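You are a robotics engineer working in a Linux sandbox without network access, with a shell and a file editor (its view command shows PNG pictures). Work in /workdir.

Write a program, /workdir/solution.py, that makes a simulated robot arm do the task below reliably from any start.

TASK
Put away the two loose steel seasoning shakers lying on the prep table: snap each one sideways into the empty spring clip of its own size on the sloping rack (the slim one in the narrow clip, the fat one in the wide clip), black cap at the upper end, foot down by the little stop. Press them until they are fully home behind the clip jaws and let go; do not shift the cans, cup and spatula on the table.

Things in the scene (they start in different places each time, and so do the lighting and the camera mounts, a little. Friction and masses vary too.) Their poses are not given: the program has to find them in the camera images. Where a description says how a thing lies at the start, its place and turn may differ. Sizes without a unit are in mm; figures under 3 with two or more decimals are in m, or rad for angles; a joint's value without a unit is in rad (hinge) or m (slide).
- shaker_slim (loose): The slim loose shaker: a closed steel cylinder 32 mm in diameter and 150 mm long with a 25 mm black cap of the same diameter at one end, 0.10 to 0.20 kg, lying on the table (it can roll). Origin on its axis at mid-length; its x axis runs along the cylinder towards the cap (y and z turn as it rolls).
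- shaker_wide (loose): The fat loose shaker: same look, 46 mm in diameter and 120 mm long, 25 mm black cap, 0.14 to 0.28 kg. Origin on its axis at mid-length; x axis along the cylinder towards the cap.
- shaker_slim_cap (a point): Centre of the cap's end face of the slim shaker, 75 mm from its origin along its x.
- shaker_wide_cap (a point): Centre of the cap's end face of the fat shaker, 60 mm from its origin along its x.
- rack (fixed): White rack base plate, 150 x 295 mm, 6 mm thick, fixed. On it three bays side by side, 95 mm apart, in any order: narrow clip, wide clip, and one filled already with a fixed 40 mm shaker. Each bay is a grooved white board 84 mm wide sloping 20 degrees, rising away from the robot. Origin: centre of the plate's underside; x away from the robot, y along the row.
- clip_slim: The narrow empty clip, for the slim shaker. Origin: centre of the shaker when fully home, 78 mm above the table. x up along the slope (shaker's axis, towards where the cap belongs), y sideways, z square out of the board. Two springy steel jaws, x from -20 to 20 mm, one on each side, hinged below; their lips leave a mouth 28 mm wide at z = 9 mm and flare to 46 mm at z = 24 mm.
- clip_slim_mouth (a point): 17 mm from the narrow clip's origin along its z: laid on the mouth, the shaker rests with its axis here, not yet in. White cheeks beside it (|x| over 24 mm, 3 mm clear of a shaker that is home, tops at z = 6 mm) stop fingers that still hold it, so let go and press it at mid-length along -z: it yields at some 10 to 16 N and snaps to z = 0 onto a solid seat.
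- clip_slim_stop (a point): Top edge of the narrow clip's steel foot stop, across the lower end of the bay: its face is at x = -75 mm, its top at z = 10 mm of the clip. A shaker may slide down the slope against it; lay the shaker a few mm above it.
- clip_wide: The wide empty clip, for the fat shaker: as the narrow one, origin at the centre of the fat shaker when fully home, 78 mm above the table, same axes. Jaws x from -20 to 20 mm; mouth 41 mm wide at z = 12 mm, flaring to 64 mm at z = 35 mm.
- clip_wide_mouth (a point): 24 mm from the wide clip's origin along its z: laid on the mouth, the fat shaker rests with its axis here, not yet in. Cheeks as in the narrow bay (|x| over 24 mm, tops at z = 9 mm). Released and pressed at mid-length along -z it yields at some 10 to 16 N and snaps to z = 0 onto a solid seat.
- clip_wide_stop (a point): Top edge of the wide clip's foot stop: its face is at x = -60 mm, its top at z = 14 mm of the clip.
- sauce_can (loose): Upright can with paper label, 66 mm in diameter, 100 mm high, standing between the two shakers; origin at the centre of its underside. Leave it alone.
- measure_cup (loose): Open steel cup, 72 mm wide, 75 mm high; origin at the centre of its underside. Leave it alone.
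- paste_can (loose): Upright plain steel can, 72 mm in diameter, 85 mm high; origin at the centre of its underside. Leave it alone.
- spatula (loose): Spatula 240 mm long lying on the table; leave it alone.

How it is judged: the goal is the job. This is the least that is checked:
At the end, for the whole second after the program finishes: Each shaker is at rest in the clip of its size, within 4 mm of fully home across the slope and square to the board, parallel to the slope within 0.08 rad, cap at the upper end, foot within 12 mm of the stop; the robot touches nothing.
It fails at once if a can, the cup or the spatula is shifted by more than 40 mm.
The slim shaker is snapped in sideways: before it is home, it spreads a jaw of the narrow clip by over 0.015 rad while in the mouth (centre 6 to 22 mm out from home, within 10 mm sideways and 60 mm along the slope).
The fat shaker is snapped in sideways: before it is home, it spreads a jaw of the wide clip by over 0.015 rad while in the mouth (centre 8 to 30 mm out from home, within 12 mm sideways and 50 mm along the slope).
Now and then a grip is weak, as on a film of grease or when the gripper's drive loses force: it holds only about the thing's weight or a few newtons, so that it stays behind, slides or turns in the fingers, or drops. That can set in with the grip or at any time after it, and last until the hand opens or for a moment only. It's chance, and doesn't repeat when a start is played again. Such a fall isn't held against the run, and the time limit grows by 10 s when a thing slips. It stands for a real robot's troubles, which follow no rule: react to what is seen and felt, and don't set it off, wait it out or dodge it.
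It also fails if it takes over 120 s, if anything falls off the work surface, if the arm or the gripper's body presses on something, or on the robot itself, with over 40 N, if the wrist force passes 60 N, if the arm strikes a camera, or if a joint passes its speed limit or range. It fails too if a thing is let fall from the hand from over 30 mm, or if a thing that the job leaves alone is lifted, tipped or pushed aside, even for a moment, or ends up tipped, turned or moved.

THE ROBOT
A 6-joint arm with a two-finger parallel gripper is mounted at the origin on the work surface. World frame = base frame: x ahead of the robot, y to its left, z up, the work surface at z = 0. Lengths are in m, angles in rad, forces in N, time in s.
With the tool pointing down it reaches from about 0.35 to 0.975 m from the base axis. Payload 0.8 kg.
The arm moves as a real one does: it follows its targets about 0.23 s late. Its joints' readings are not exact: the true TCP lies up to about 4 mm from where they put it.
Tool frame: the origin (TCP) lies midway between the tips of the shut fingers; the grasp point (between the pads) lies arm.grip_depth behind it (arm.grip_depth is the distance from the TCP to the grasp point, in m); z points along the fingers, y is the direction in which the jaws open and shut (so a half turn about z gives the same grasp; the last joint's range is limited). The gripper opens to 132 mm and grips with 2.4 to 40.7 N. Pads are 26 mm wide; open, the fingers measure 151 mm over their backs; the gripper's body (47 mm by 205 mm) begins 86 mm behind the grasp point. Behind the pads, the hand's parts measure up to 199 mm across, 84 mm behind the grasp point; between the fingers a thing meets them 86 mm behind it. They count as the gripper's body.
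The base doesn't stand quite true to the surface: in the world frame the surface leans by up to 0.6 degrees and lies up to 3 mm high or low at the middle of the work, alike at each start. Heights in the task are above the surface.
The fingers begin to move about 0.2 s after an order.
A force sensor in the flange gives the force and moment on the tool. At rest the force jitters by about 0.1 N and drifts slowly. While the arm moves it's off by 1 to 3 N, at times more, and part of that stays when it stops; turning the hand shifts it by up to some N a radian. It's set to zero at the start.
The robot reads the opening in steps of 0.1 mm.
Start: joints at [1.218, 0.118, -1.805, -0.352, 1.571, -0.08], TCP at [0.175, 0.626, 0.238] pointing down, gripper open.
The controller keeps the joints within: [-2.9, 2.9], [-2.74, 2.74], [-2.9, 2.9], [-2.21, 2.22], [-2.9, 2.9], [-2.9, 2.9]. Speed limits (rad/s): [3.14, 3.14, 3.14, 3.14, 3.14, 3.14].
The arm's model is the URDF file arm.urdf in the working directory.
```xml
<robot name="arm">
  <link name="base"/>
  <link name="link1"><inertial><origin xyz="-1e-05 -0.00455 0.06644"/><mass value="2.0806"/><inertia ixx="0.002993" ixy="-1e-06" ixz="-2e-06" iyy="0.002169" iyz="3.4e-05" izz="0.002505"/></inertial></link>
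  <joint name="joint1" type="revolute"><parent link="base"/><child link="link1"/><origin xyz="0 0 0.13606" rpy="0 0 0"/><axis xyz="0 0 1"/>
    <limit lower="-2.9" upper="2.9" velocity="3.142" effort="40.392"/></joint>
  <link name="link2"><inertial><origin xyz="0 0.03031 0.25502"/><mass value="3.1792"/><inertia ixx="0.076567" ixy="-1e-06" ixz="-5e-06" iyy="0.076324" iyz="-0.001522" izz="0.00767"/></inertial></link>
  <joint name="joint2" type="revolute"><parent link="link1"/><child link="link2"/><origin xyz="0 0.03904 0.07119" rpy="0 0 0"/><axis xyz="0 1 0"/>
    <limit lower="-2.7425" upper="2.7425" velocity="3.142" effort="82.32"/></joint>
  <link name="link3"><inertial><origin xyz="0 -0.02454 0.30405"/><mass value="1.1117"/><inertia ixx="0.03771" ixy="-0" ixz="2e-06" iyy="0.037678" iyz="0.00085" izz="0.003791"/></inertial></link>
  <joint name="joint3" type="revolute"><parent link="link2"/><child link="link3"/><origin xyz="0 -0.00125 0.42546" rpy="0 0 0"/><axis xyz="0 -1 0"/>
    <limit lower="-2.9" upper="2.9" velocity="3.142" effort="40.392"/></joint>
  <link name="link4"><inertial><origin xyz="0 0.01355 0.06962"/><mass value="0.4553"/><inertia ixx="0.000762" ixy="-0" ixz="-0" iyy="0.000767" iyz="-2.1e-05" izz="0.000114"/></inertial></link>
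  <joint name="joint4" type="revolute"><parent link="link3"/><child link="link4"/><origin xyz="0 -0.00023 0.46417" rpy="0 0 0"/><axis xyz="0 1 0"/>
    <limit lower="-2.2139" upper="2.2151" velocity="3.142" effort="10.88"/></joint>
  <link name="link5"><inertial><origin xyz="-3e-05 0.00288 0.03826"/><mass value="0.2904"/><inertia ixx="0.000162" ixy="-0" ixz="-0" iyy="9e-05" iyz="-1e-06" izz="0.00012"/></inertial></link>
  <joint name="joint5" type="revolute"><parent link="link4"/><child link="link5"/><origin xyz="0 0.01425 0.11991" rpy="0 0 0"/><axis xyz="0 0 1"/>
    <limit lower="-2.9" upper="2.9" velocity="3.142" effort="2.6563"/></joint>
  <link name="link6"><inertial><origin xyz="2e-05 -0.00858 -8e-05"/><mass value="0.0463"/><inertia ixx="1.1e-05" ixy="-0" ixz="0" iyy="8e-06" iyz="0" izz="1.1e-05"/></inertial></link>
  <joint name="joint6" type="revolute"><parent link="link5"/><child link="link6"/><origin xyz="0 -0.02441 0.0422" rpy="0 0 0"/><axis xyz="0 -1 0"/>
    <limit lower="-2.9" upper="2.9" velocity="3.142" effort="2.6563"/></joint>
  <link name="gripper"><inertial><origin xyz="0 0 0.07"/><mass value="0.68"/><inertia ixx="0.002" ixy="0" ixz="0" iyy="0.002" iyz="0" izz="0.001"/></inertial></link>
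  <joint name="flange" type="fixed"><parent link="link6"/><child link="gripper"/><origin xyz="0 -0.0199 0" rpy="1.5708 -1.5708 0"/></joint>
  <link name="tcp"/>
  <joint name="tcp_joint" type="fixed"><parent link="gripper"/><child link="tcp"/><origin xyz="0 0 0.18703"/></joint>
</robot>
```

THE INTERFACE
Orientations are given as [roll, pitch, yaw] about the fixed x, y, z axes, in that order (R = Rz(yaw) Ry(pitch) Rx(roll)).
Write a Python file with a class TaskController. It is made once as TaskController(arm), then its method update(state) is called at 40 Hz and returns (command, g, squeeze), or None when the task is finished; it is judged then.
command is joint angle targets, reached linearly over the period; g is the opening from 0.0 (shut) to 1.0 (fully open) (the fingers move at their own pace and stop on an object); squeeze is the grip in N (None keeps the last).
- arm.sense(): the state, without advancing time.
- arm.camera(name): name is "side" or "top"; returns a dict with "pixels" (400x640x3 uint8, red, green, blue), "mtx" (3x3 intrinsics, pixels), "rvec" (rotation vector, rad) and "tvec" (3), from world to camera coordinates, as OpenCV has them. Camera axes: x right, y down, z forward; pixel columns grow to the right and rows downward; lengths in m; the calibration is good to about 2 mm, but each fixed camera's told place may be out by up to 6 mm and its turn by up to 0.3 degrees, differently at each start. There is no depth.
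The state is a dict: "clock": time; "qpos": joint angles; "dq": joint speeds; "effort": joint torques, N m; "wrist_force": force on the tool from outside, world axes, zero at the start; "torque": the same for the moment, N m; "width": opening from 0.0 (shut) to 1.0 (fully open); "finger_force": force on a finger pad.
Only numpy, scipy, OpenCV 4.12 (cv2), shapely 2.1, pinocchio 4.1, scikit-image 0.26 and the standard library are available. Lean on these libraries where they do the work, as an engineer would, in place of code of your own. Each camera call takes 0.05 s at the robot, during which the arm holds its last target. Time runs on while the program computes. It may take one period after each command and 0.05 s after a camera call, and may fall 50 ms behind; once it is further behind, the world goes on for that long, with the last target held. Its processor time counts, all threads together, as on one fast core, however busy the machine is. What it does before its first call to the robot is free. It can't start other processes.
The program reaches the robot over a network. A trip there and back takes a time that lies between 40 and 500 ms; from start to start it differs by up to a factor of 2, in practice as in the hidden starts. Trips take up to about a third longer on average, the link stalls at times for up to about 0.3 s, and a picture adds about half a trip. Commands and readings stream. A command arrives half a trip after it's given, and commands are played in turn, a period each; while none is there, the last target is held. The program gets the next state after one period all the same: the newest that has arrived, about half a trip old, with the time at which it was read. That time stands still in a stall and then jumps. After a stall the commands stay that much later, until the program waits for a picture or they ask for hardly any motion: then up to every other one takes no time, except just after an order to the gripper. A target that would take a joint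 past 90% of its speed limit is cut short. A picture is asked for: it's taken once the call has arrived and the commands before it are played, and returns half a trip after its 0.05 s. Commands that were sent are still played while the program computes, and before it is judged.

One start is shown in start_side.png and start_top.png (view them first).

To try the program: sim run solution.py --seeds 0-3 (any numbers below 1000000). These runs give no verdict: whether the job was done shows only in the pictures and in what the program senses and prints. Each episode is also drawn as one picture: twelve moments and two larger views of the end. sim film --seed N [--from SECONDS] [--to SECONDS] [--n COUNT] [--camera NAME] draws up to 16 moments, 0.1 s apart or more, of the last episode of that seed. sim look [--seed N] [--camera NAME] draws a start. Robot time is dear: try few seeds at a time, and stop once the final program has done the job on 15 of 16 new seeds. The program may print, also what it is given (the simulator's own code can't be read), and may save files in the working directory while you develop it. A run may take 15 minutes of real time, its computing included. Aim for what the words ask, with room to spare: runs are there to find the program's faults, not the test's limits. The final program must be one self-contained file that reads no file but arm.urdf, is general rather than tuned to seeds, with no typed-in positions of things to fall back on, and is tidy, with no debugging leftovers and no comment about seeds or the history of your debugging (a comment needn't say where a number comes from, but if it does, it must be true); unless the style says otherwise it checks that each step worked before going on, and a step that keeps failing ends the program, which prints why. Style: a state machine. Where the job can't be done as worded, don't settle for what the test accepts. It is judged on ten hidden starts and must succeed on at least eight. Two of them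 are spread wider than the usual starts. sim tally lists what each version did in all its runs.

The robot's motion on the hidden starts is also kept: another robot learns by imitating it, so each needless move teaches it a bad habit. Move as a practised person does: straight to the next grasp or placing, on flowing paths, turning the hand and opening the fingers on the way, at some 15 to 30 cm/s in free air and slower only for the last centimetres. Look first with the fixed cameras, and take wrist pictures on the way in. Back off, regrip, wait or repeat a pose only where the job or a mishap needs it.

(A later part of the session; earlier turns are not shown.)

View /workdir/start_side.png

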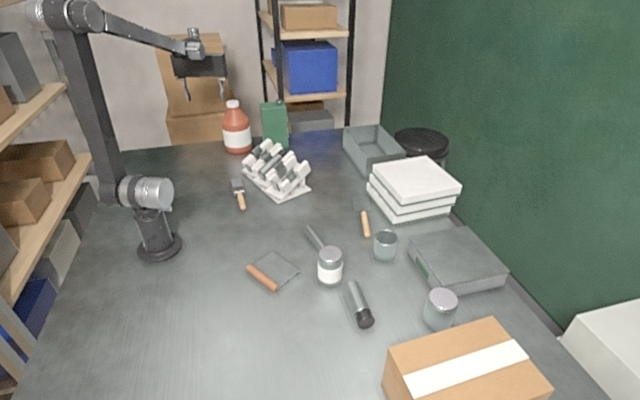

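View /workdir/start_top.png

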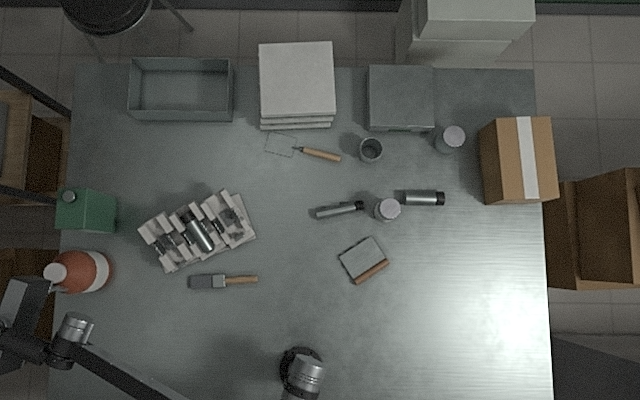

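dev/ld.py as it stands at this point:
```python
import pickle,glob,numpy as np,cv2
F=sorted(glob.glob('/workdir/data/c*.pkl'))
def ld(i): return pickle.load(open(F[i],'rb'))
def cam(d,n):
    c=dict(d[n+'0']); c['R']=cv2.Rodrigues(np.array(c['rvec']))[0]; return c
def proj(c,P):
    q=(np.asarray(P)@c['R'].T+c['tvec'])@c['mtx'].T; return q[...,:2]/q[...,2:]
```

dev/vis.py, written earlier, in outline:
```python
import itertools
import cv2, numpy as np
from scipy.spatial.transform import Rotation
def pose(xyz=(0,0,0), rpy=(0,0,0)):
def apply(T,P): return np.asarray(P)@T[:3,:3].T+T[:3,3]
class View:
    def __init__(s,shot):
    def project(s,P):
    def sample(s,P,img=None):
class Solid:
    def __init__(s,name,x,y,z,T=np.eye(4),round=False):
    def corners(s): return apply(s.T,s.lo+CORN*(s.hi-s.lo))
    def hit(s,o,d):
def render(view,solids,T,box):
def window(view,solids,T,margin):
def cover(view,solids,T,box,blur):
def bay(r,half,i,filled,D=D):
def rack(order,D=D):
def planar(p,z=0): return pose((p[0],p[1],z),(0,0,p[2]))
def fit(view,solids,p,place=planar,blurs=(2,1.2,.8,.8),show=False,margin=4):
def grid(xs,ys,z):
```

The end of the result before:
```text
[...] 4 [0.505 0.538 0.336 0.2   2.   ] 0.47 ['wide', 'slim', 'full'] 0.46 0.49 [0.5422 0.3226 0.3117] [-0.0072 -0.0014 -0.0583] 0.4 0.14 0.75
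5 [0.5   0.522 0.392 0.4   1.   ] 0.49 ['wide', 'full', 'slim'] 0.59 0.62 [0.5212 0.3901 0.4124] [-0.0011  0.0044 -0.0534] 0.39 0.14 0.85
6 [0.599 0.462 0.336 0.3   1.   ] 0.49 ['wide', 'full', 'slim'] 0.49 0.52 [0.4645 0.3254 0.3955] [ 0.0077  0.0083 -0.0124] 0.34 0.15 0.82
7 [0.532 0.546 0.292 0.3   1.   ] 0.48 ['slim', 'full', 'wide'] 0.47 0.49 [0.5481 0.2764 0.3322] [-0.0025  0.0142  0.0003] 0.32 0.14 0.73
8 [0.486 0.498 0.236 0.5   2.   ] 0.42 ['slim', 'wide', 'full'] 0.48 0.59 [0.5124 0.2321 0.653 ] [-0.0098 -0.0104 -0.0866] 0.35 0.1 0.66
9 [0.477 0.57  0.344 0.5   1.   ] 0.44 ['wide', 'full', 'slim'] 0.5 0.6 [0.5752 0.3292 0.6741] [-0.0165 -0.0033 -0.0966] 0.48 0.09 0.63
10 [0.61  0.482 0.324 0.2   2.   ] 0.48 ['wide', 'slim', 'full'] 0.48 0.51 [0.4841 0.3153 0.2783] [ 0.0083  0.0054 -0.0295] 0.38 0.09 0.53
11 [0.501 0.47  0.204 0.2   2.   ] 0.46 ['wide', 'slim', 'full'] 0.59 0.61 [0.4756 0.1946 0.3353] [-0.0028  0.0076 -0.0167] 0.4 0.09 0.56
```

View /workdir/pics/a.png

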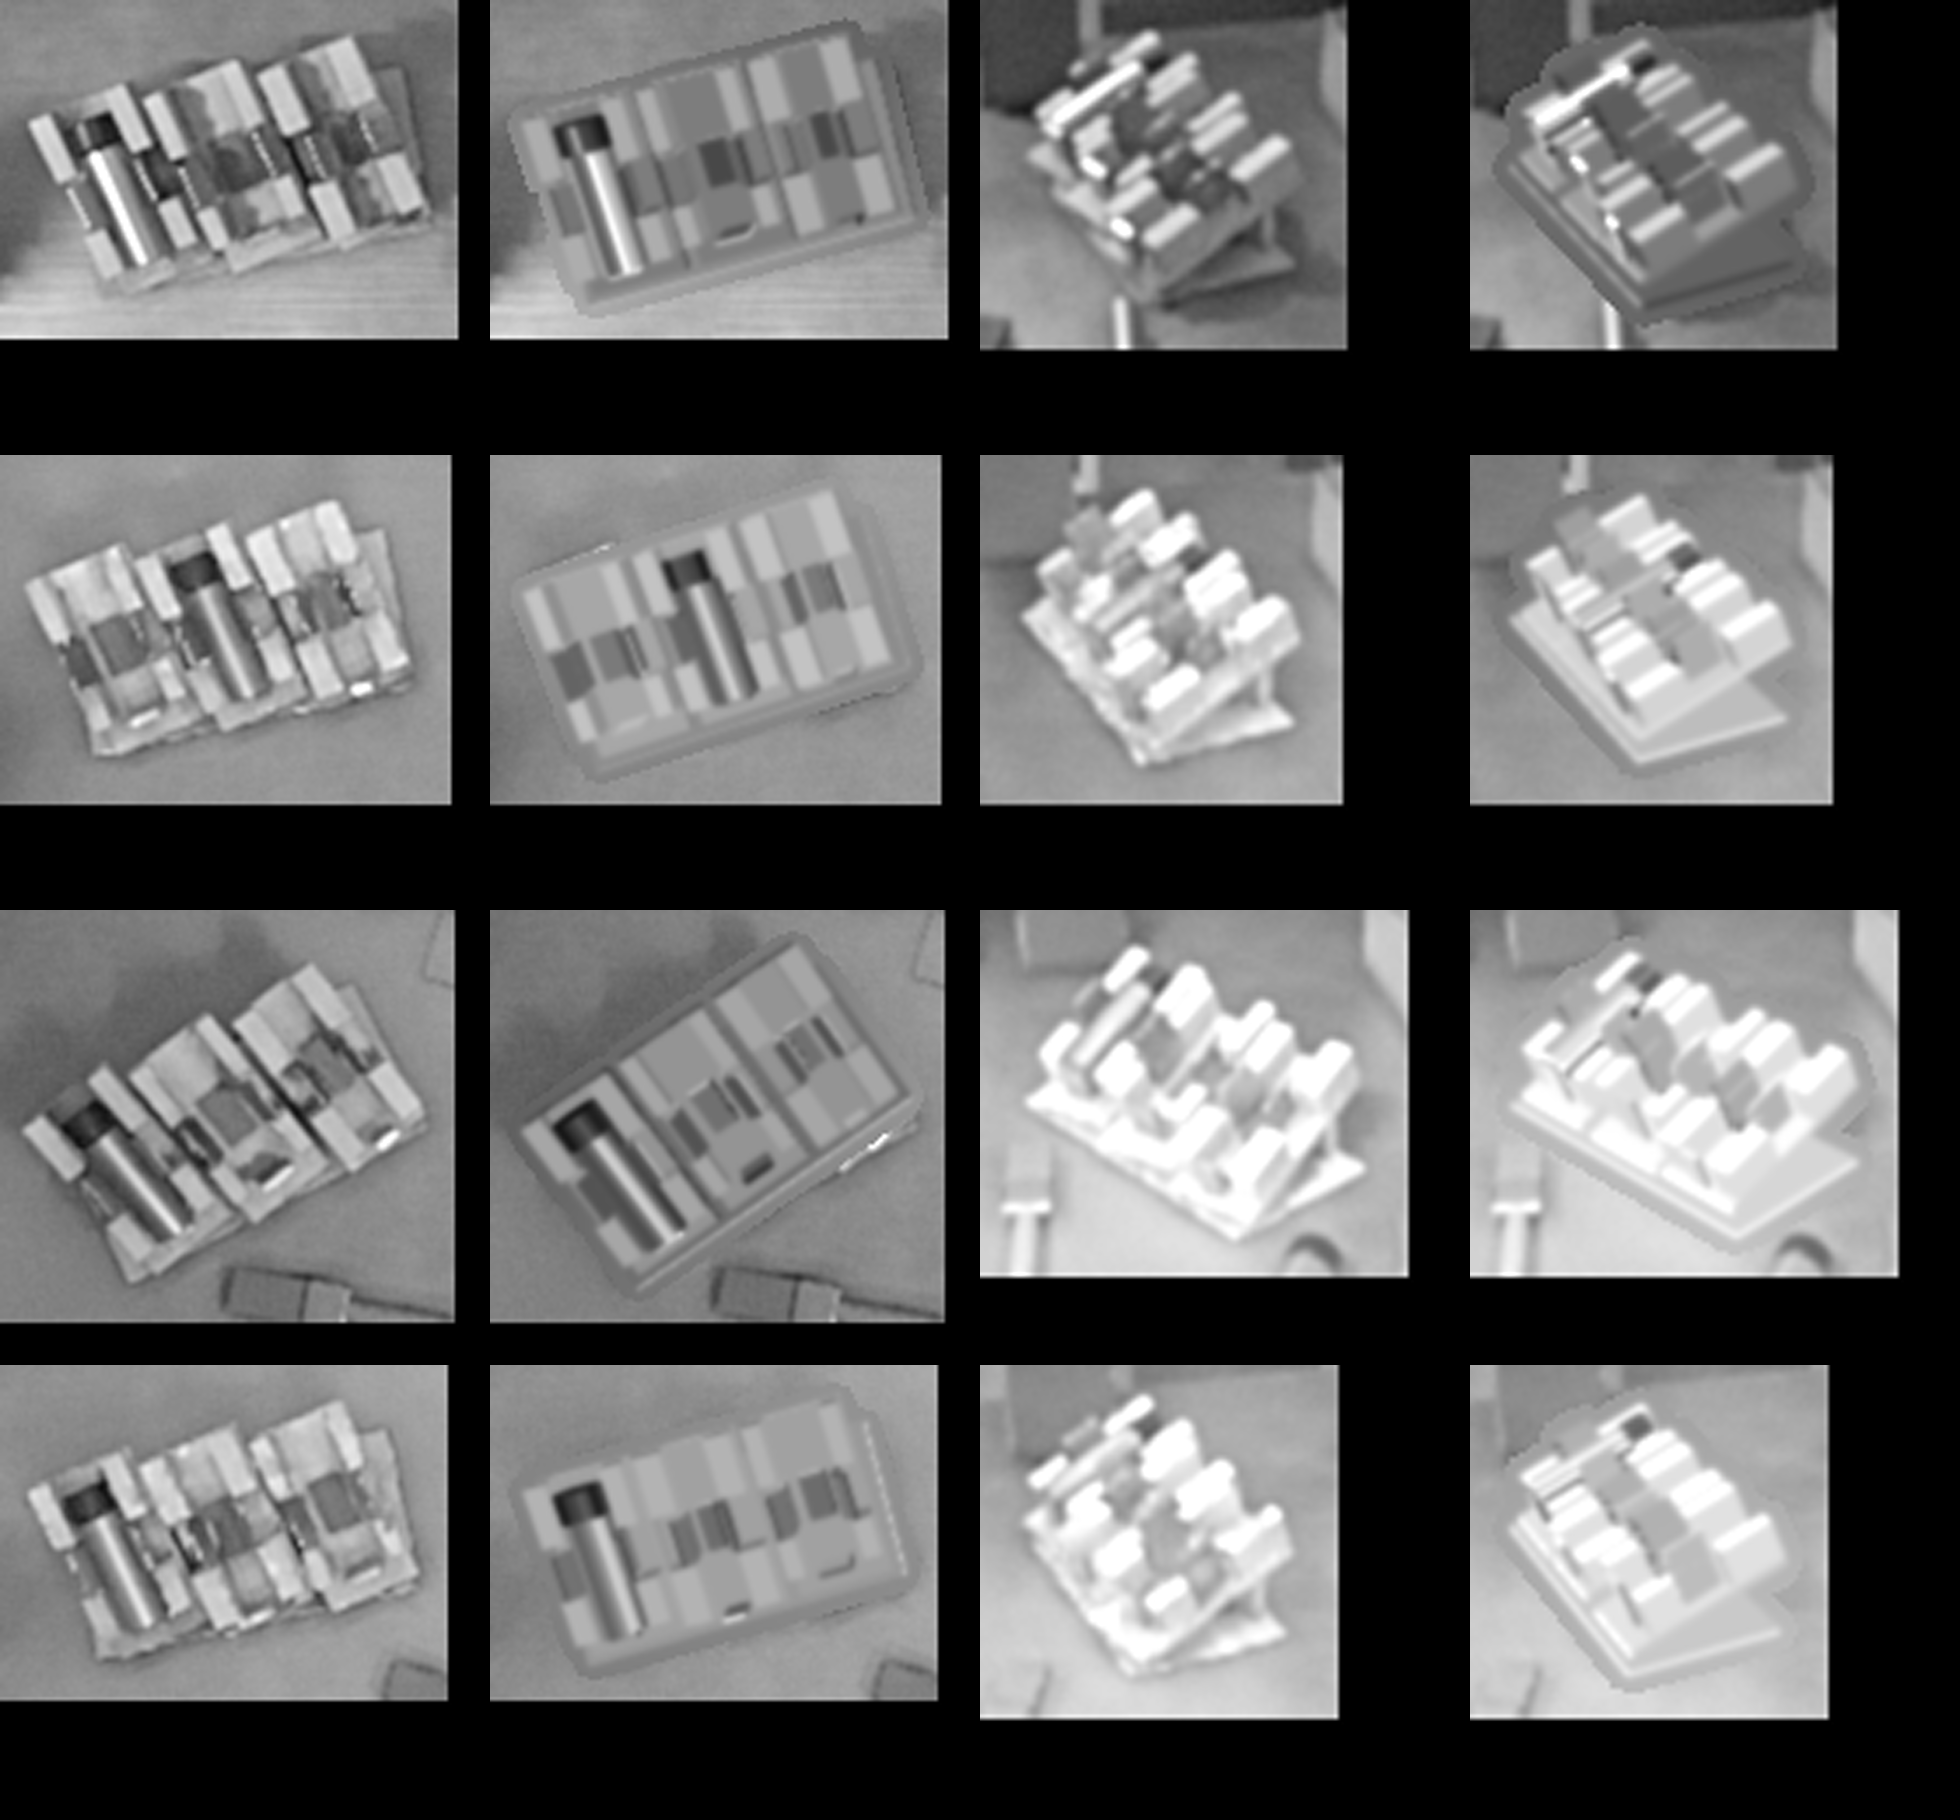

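```bash
cd /workdir/dev; cat > t2.py <<'E'
from ld import *
from vis import *
res=pickle.load(open('racks.pkl','rb'));out=[]
for i in (0,1,2,6,7,8,9,10):
    d=ld(i);v=View(d['top0']);o,p,p2=res[i]
    img=(d['top0']['pixels']*.5+d['top1']['pixels']*.5).astype('f4')
    g=grid(np.arange(.12,-.12,-.0005),np.arange(.18,-.18,-.0005),.007)
    im=v.sample(apply(planar(p)@pose((0,0,.078),(0,-SLOPE,0)),g),img)[...,::-1];im=np.clip(im*230/np.percentile(im,99),0,255).astype('u1').copy()
    for x in (-75,-24,24,75): im[240-2*x,::4]=(0,0,255)
    for b in (-95,0,95):
        for y in (-42,42): im[::4,360-2*(b+y)]=(0,255,0)
    out.append(im)
cv2.imwrite('../pics/a.png',np.vstack([np.hstack(out[r*2:r*2+2]) for r in range(4)]))
E
python t2.py
```

View /workdir/pics/a.png

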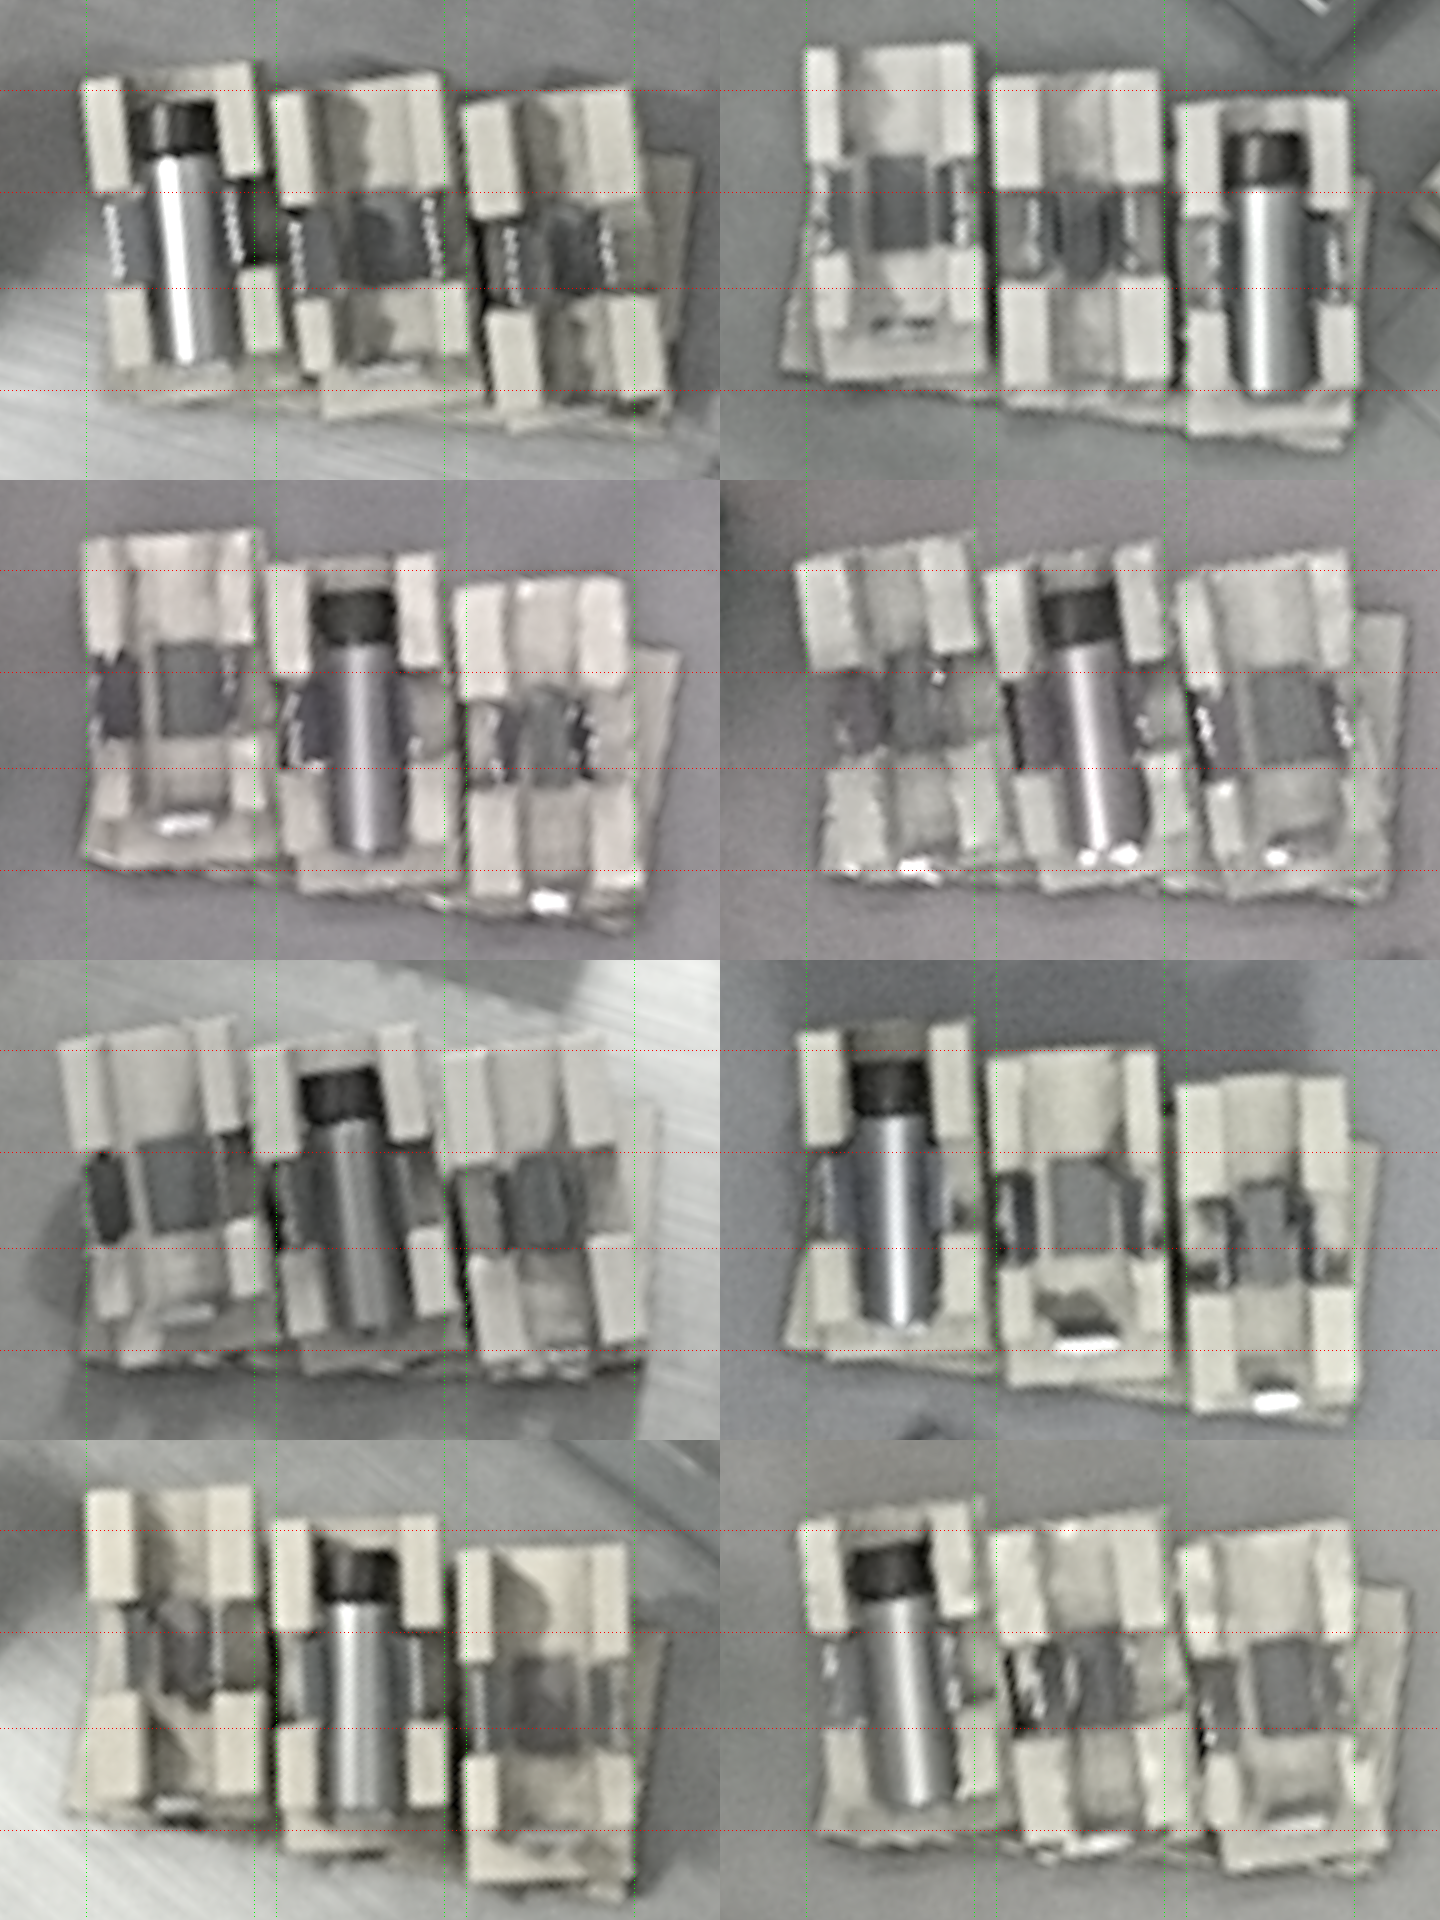

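```bash
cd /workdir/dev; cat > vis.py <<'E'
import itertools
import cv2, numpy as np
cv2.setNumThreads(1)
def pose(xyz=(0,0,0), roll=0., pitch=0., yaw=0.):
    T=np.eye(4); T[:3,3]=xyz
    T[:3,:3]=cv2.Rodrigues(np.array([0.,0,yaw]))[0]@cv2.Rodrigues(np.array([0.,pitch,0]))[0]@cv2.Rodrigues(np.array([roll,0.,0]))[0]; return T
def apply(T,P): return np.asarray(P)@T[:3,:3].T+T[:3,3]
SLOPE=np.radians(20)
class View:
    def __init__(s,shot):
        s.rgb=shot['pixels']; s.K=np.asarray(shot['mtx'])
        s.T=np.eye(4); s.T[:3,:3]=cv2.Rodrigues(np.asarray(shot['rvec'],float))[0]; s.T[:3,3]=np.ravel(shot['tvec'])
        s.grey=np.log(cv2.GaussianBlur(s.rgb.astype('f4').mean(2),(0,0),0.6)+20)
    def project(s,P):
        q=apply(s.T,P)@s.K.T; return q[...,:2]/q[...,2:]
    def sample(s,P,img=None):
        uv=s.project(P).astype('f4'); img=s.grey if img is None else img
        out=cv2.remap(img,uv.reshape(-1,uv.shape[-2],2),None,cv2.INTER_LINEAR,borderMode=cv2.BORDER_REPLICATE)
        return out.reshape(uv.shape[:-1]+img.shape[2:])
CORN=np.array(list(itertools.product((0,1),repeat=3)))
class Solid:
    def __init__(s,name,x,y,z,T=np.eye(4),round=False):
        s.name=name; s.lo,s.hi=np.sort([x,y,z],axis=1).T; s.T=T; s.round=round
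        s.corners=apply(s.T,s.lo+CORN*(s.hi-s.lo))
    def hit(s,o,d):
        a,b=(s.lo-o)/d,(s.hi-o)/d
        near,far=np.minimum(a,b),np.maximum(a,b)
        if s.round:
            A=d[...,1]**2+d[...,2]**2; B=d[...,1]*o[1]+d[...,2]*o[2]
            D=B*B-A*(o[1]**2+o[2]**2-s.hi[1]**2); q=np.sqrt(np.maximum(D,0))
            n=(-B-q)/A; f=(-B+q)/A
            t=np.maximum(n,near[...,0]); ok=(D>0)&(t<np.minimum(f,far[...,0]))
            across=(o[1]*d[...,2]-o[2]*d[...,1])/np.sqrt(A)/s.hi[1]
            face=np.where(n>near[...,0],1+np.clip((across+1)*3.5,0,6).astype(int),0)
        else:
            t=near.max(-1); ok=t<far.min(-1); face=near.argmax(-1)
        return np.where(ok,t,np.inf),face
SS=3
def corners(parts): return np.vstack([apply(T,np.vstack([s.corners for s in S])) for S,T in parts])
def render(view,parts,box):
    u0,v0,u1,v1=box
    u=u0+(np.arange((u1-u0)*SS)+.5)/SS-.5; v=v0+(np.arange((v1-v0)*SS)+.5)/SS-.5
    rays=np.dstack([*np.meshgrid(u,v),np.ones((len(v),len(u)))])@np.linalg.inv(view.K).T
    depth=np.full(rays.shape[:2],np.inf); label=np.zeros(depth.shape,int)
    names=sorted({s.name for S,T in parts for s in S})
    for S,T in parts:
      for s in S:
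        uv=(view.project(apply(T,s.corners))-(u0,v0)+.5)*SS
        a,b=np.maximum(uv.min(0).astype(int),0),np.maximum(uv.max(0).astype(int)+1,0)
        w=np.s_[a[1]:b[1],a[0]:b[0]]
        M=np.linalg.inv(view.T@T@s.T)
        t,face=s.hit(M[:3,3],rays[w]@M[:3,:3].T)
        m=t<depth[w]; depth[w][m]=t[m]; label[w][m]=1+8*names.index(s.name)+face[m]
    return label,names
def window(view,parts,margin):
    uv=view.project(corners(parts))
    h,w=view.grey.shape
    return (*np.clip(uv.min(0).astype(int)-margin,0,(w-2,h-2)),*np.clip(uv.max(0).astype(int)+margin+2,2,(w,h)))
def cover(view,parts,box,blur):
    label,names=render(view,parts,box)
    ids=np.flatnonzero(np.bincount(label.ravel())); size=(box[2]-box[0],box[3]-box[1])
    C=np.dstack([cv2.GaussianBlur(cv2.resize((label==i).astype('f4'),size,interpolation=cv2.INTER_AREA),(0,0),blur) for i in ids])
    return C,ids,names
D=dict(x0=0.,y0=0.,top=.078,low=0.,floor=.012,bl=-.08,bt=.008,seat=.021,seatw=.6,fl=.065,stw=.6,stt=.004,ctop=0.,out=.042,inn=.003,gap=.024,jaw=.02,post=.055,pw=.03,capl=.025,h=.078,pitch=.095,fz=-.033,fk=0.)
def bay(r,half,k,D=D):
    fl=D['fz']-D['fk']*(r-.02)
    S=[Solid('board',(D['bl'],D['top']),(-.042,.042),(fl-D['bt'],fl)),
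       Solid('post',(D['post']-.005,D['post']+.005),(-D['pw'],D['pw']),(-.072,-.018),pose(pitch=SLOPE)),
       Solid('seat',(-D['seat'],D['seat']),(-r*D['seatw'],r*D['seatw']),(fl,-r)),
       Solid('stop',(-half-D['stt'],-half),(-r*D['stw'],r*D['stw']),(fl,.62*r))]
    for s in (-1,1):
        y=(s*(r+D['inn']),s*D['out'])
        S+=[Solid('cheek',(D['gap'],D['top']),y,(fl,.38*r+D['ctop'])),Solid('cheek',(-half+D['low'],-D['gap']),y,(fl,.38*r+D['ctop']))]
        J=(-D['jaw'],D['jaw'])
        for n,((ya,za),(yb,zb)) in enumerate((((r,fl),(r,0)),((r,0),(.88*r,.54*r)),((.88*r,.54*r),(1.41*r,1.51*r)))):
            S.append(Solid('jaw%d%d'%(s,n==2),J,(0,np.hypot(yb-ya,zb-za)),(-.001,.001),pose((0,s*(ya+.001),za),np.arctan2(zb-za,s*(yb-ya)))))
    if k=='full':
        S+=[Solid('body',(-half,half-D['capl']),(-r,r),(-r,r),round=True),Solid('cap',(half-D['capl'],half),(-r,r),(-r,r),round=True)]
    return S
def rack(order,D=D):
    plate=[Solid('plate',(-.075,.075),(-.1475,.1475),(0,.006))]
    bays=[bay(*{'slim':(.016,.075),'wide':(.023,.06),'full':(.02,D['fl'])}[k],k,D) for k in order]
    def model(p):
        T=planar(p)
        return [(plate,T)]+[(b,T@pose((D['x0'],D['y0']+(i-1)*D['pitch'],D['h']),0,-SLOPE,p[3])) for i,b in enumerate(bays)]
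    return model
def planar(p,z=0): return pose((p[0],p[1],z),yaw=p[2])
def fit(view,model,p,blurs=(2,1.2,.8,.8),show=False,margin=4,its=5):
    p=np.array(p,float)
    for blur in blurs:
        parts=model(p); box=window(view,parts,margin+4); u0,v0,u1,v1=box
        C,ids,names=cover(view,parts,box,blur)
        img=view.grey[v0:v1,u0:u1]
        if blur>.85: img=cv2.GaussianBlur(img,(0,0),np.sqrt(blur**2-.64))
        m=cv2.dilate((C[...,0]<.5).astype('u1'),cv2.getStructuringElement(cv2.MORPH_ELLIPSE,(2*margin+1,)*2))>0
        U,V=np.meshgrid(np.arange(u0,u1,dtype='f4'),np.arange(v0,v1,dtype='f4'))
        B=np.dstack([C,C[...,0]*(U-U.mean())/50,C[...,0]*(V-V.mean())/50]); Bm=B[m].astype(float)
        P=np.linalg.solve(Bm.T@Bm+1e-2*np.eye(Bm.shape[1]),Bm.T)
        uv0=view.project(corners(parts)); A=np.linalg.pinv(np.c_[uv0,np.ones(len(uv0))])
        G=np.c_[U[m],V[m],np.ones(m.sum())]
        flow=np.array([G@(A@(view.project(corners(model(p+1e-4*e)))-uv0))*1e4 for e in np.eye(len(p))])
        d=np.zeros(len(p))
        for it in range(its):
            uv=(G[:,:2]-(u0,v0)+np.tensordot(d,flow,1)).astype('f4')
            I=cv2.remap(img,uv[None],None,cv2.INTER_LINEAR,borderMode=cv2.BORDER_REPLICATE)[0].astype(float)
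            c=P@(I-I.mean())+np.r_[np.full(len(ids),I.mean()),0,0]; pic=B@c; r=I-pic[m]
            gy,gx=np.gradient(pic); J=(flow[...,0]*gx[m]+flow[...,1]*gy[m]).T; J-=Bm@(P@J)
            w=1/(1+(r/(2*r.std()))**2)
            d-=np.linalg.lstsq(J*np.sqrt(w)[:,None],r*np.sqrt(w),rcond=None)[0]
        p+=d
    if show: return p,r.var()/I.var(),img,np.where(m,pic,img)
    return p,r.var()/I.var()
def grid(xs,ys,z):
    X,Y=np.meshgrid(xs,ys,indexing='ij'); return np.dstack([X,Y,np.full(X.shape,z)])
E
cat > t3.py <<'E'
from ld import *
from vis import *
from multiprocessing import Pool
res=pickle.load(open('racks.pkl','rb'))
items=[]
for i in range(12):
    if i==3: continue
    d=ld(i);o,p,_=res[i];p=np.r_[p[:2],p[2]-.06,.16]
    v=View(d['top0']);p,e=fit(v,rack(o),p,blurs=(2,2,1.2,1.2,.8,.8))
    s=View(d['side0']);items+=[[v,o,p],[s,o,fit(s,rack(o),p,blurs=(2,2,1.2,1.2,.8,.8))[0]]]
def f(a):
    k,p,D=a;return fit(items[k][0],rack(items[k][1],D),p,blurs=(.8,),its=3)
pool=Pool(4);D=dict(D)
def ev(D,upd=False):
    r=pool.map(f,[(k,it[2],D) for k,it in enumerate(items)])
    if upd:
        for it,x in zip(items,r): it[2]=x[0]
    return np.mean([np.log(x[1]) for x in r])
for rnd,sc in enumerate((2,1,1,.5)):
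    for k in D:
        if k in('h',): continue
        st=sc*dict(seatw=.1,stw=.1,fk=.4,pw=.005,post=.003,pitch=.0005).get(k,.0012)
        c=ev(D,True)
        for s in (st,-st):
            n=0
            while n<5:
                E=dict(D);E[k]+=s;e=ev(E)
                if e<c-1e-4: D,c=E,e;n+=1
                else: break
            if n: break
    print(np.exp(c),{k:round(v,4) for k,v in D.items()},flush=True)
for a,b in zip(items[::2],items[1::2]): print(a[1],a[2].round(4),(b[2]-a[2]).round(4))
pickle.dump((D,[it[1:] for it in items]),open('dims.pkl','wb'))
out=[]
for i in (0,2,7,9):
    row=[]
    for j in (0,1):
        v,o,p=items[2*i+j];_,_,a,m=fit(v,rack(o,D),p,blurs=(.8,),show=True);k=4+j
        row+=[cv2.resize(cv2.copyMakeBorder(np.clip((np.exp(x)-20)*1.1,0,255).astype('u1'),0,200,0,200,0)[:130*4//k,:140*4//k],(490,455),interpolation=cv2.INTER_CUBIC) for x in (a,m)]
    out.append(np.hstack(row))
cv2.imwrite('../pics/a.png',np.vstack(out))
E
time OMP_NUM_THREADS=1 OPENBLAS_NUM_THREADS=1 python t3.py
```

View /workdir/pics/a.png

```text
0.2080044037145461 {'x0': 0.0024, 'y0': 0.0024, 'top': 0.0828, 'low': 0.0, 'floor': 0.012, 'bl': -0.092, 'bt': 0.008, 'seat': 0.0282, 'seatw': 0.8, 'fl': 0.0626, 'stw': 0.8, 'stt': 0.0112, 'ctop': 0.0024, 'out': 0.042, 'inn': 0.003, 'gap': 0.024, 'jaw': 0.0224, 'post': 0.043, 'pw': 0.04, 'capl': 0.025, 'h': 0.078, 'pitch': 0.096, 'fz': -0.033, 'fk': -0.8}
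0.2072888846885806 {'x0': 0.0048, 'y0': 0.0024, 'top': 0.0792, 'low': 0.0, 'floor': 0.012, 'bl': -0.0908, 'bt': 0.008, 'seat': 0.0246, 'seatw': 0.8, 'fl': 0.0638, 'stw': 0.8, 'stt': 0.0076, 'ctop': 0.0048, 'out': 0.042, 'inn': 0.0018, 'gap': 0.024, 'jaw': 0.02, 'post': 0.043, 'pw': 0.045, 'capl': 0.0286, 'h': 0.078, 'pitch': 0.0945, 'fz': -0.033, 'fk': -0.8}
0.20759594594523045 {'x0': 0.0072, 'y0': 0.0024, 'top': 0.0816, 'low': 0.0, 'floor': 0.012, 'bl': -0.0896, 'bt': 0.008, 'seat': 0.0282, 'seatw': 0.8, 'fl': 0.0662, 'stw': 0.8, 'stt': 0.0052, 'ctop': 0.0012, 'out': 0.042, 'inn': 0.0018, 'gap': 0.0228, 'jaw': 0.0212, 'post': 0.043, 'pw': 0.045, 'capl': 0.0298, 'h': 0.078, 'pitch': 0.0955, 'fz': -0.033, 'fk': -0.8}
0.209043293081542 {'x0': 0.009, 'y0': 0.0024, 'top': 0.0798, 'low': 0.0, 'floor': 0.012, 'bl': -0.0926, 'bt': 0.008, 'seat': 0.0288, 'seatw': 0.8, 'fl': 0.065, 'stw': 0.8, 'stt': 0.0082, 'ctop': 0.0036, 'out': 0.042, 'inn': 0.0018, 'gap': 0.0246, 'jaw': 0.0212, 'post': 0.0385, 'pw': 0.045, 'capl': 0.0268, 'h': 0.078, 'pitch': 0.0955, 'fz': -0.03, 'fk': -0.8}
['slim', 'wide', 'full'] [0.5282 0.3241 0.2088 0.1874] [-0.008  -0.0082  0.006  -0.0151]
['full', 'slim', 'wide'] [0.5789 0.2528 0.5744 0.1954] [ 0.0052 -0.0242 -0.0122  0.0256]
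['slim', 'full', 'wide'] [0.5278 0.3165 0.2281 0.1942] [-0.0014 -0.0035  0.012   0.0038]
['wide', 'slim', 'full'] [0.5334 0.3182 0.2348 0.2036] [-0.0048 -0.001   0.0125 -0.0113]
['wide', 'full', 'slim'] [0.5171 0.3802 0.2939 0.2151] [-0.0028  0.0031  0.0265 -0.0255]
['wide', 'full', 'slim'] [0.4615 0.3161 0.3476 0.1968] [0.0062 0.0028 0.0063 0.0112]
['slim', 'full', 'wide'] [0.5418 0.2754 0.2888 0.2013] [-0.0038  0.0029  0.0069 -0.0092]
['slim', 'wide', 'full'] [0.5012 0.2219 0.5158 0.1893] [-0.0032 -0.0121  0.001   0.0098]
['wide', 'full', 'slim'] [0.5702 0.3249 0.4961 0.2122] [-0.0155 -0.0044  0.0098 -0.0072]
['wide', 'slim', 'full'] [0.4769 0.3056 0.2235 0.1855] [0.0078 0.0052 0.0035 0.0002]
['wide', 'slim', 'full'] [0.468  0.1848 0.2525 0.1955] [-0.0017  0.0074  0.0192 -0.0143]

real	2m15.065s
user	7m5.885s
sys	0m34.479s
```

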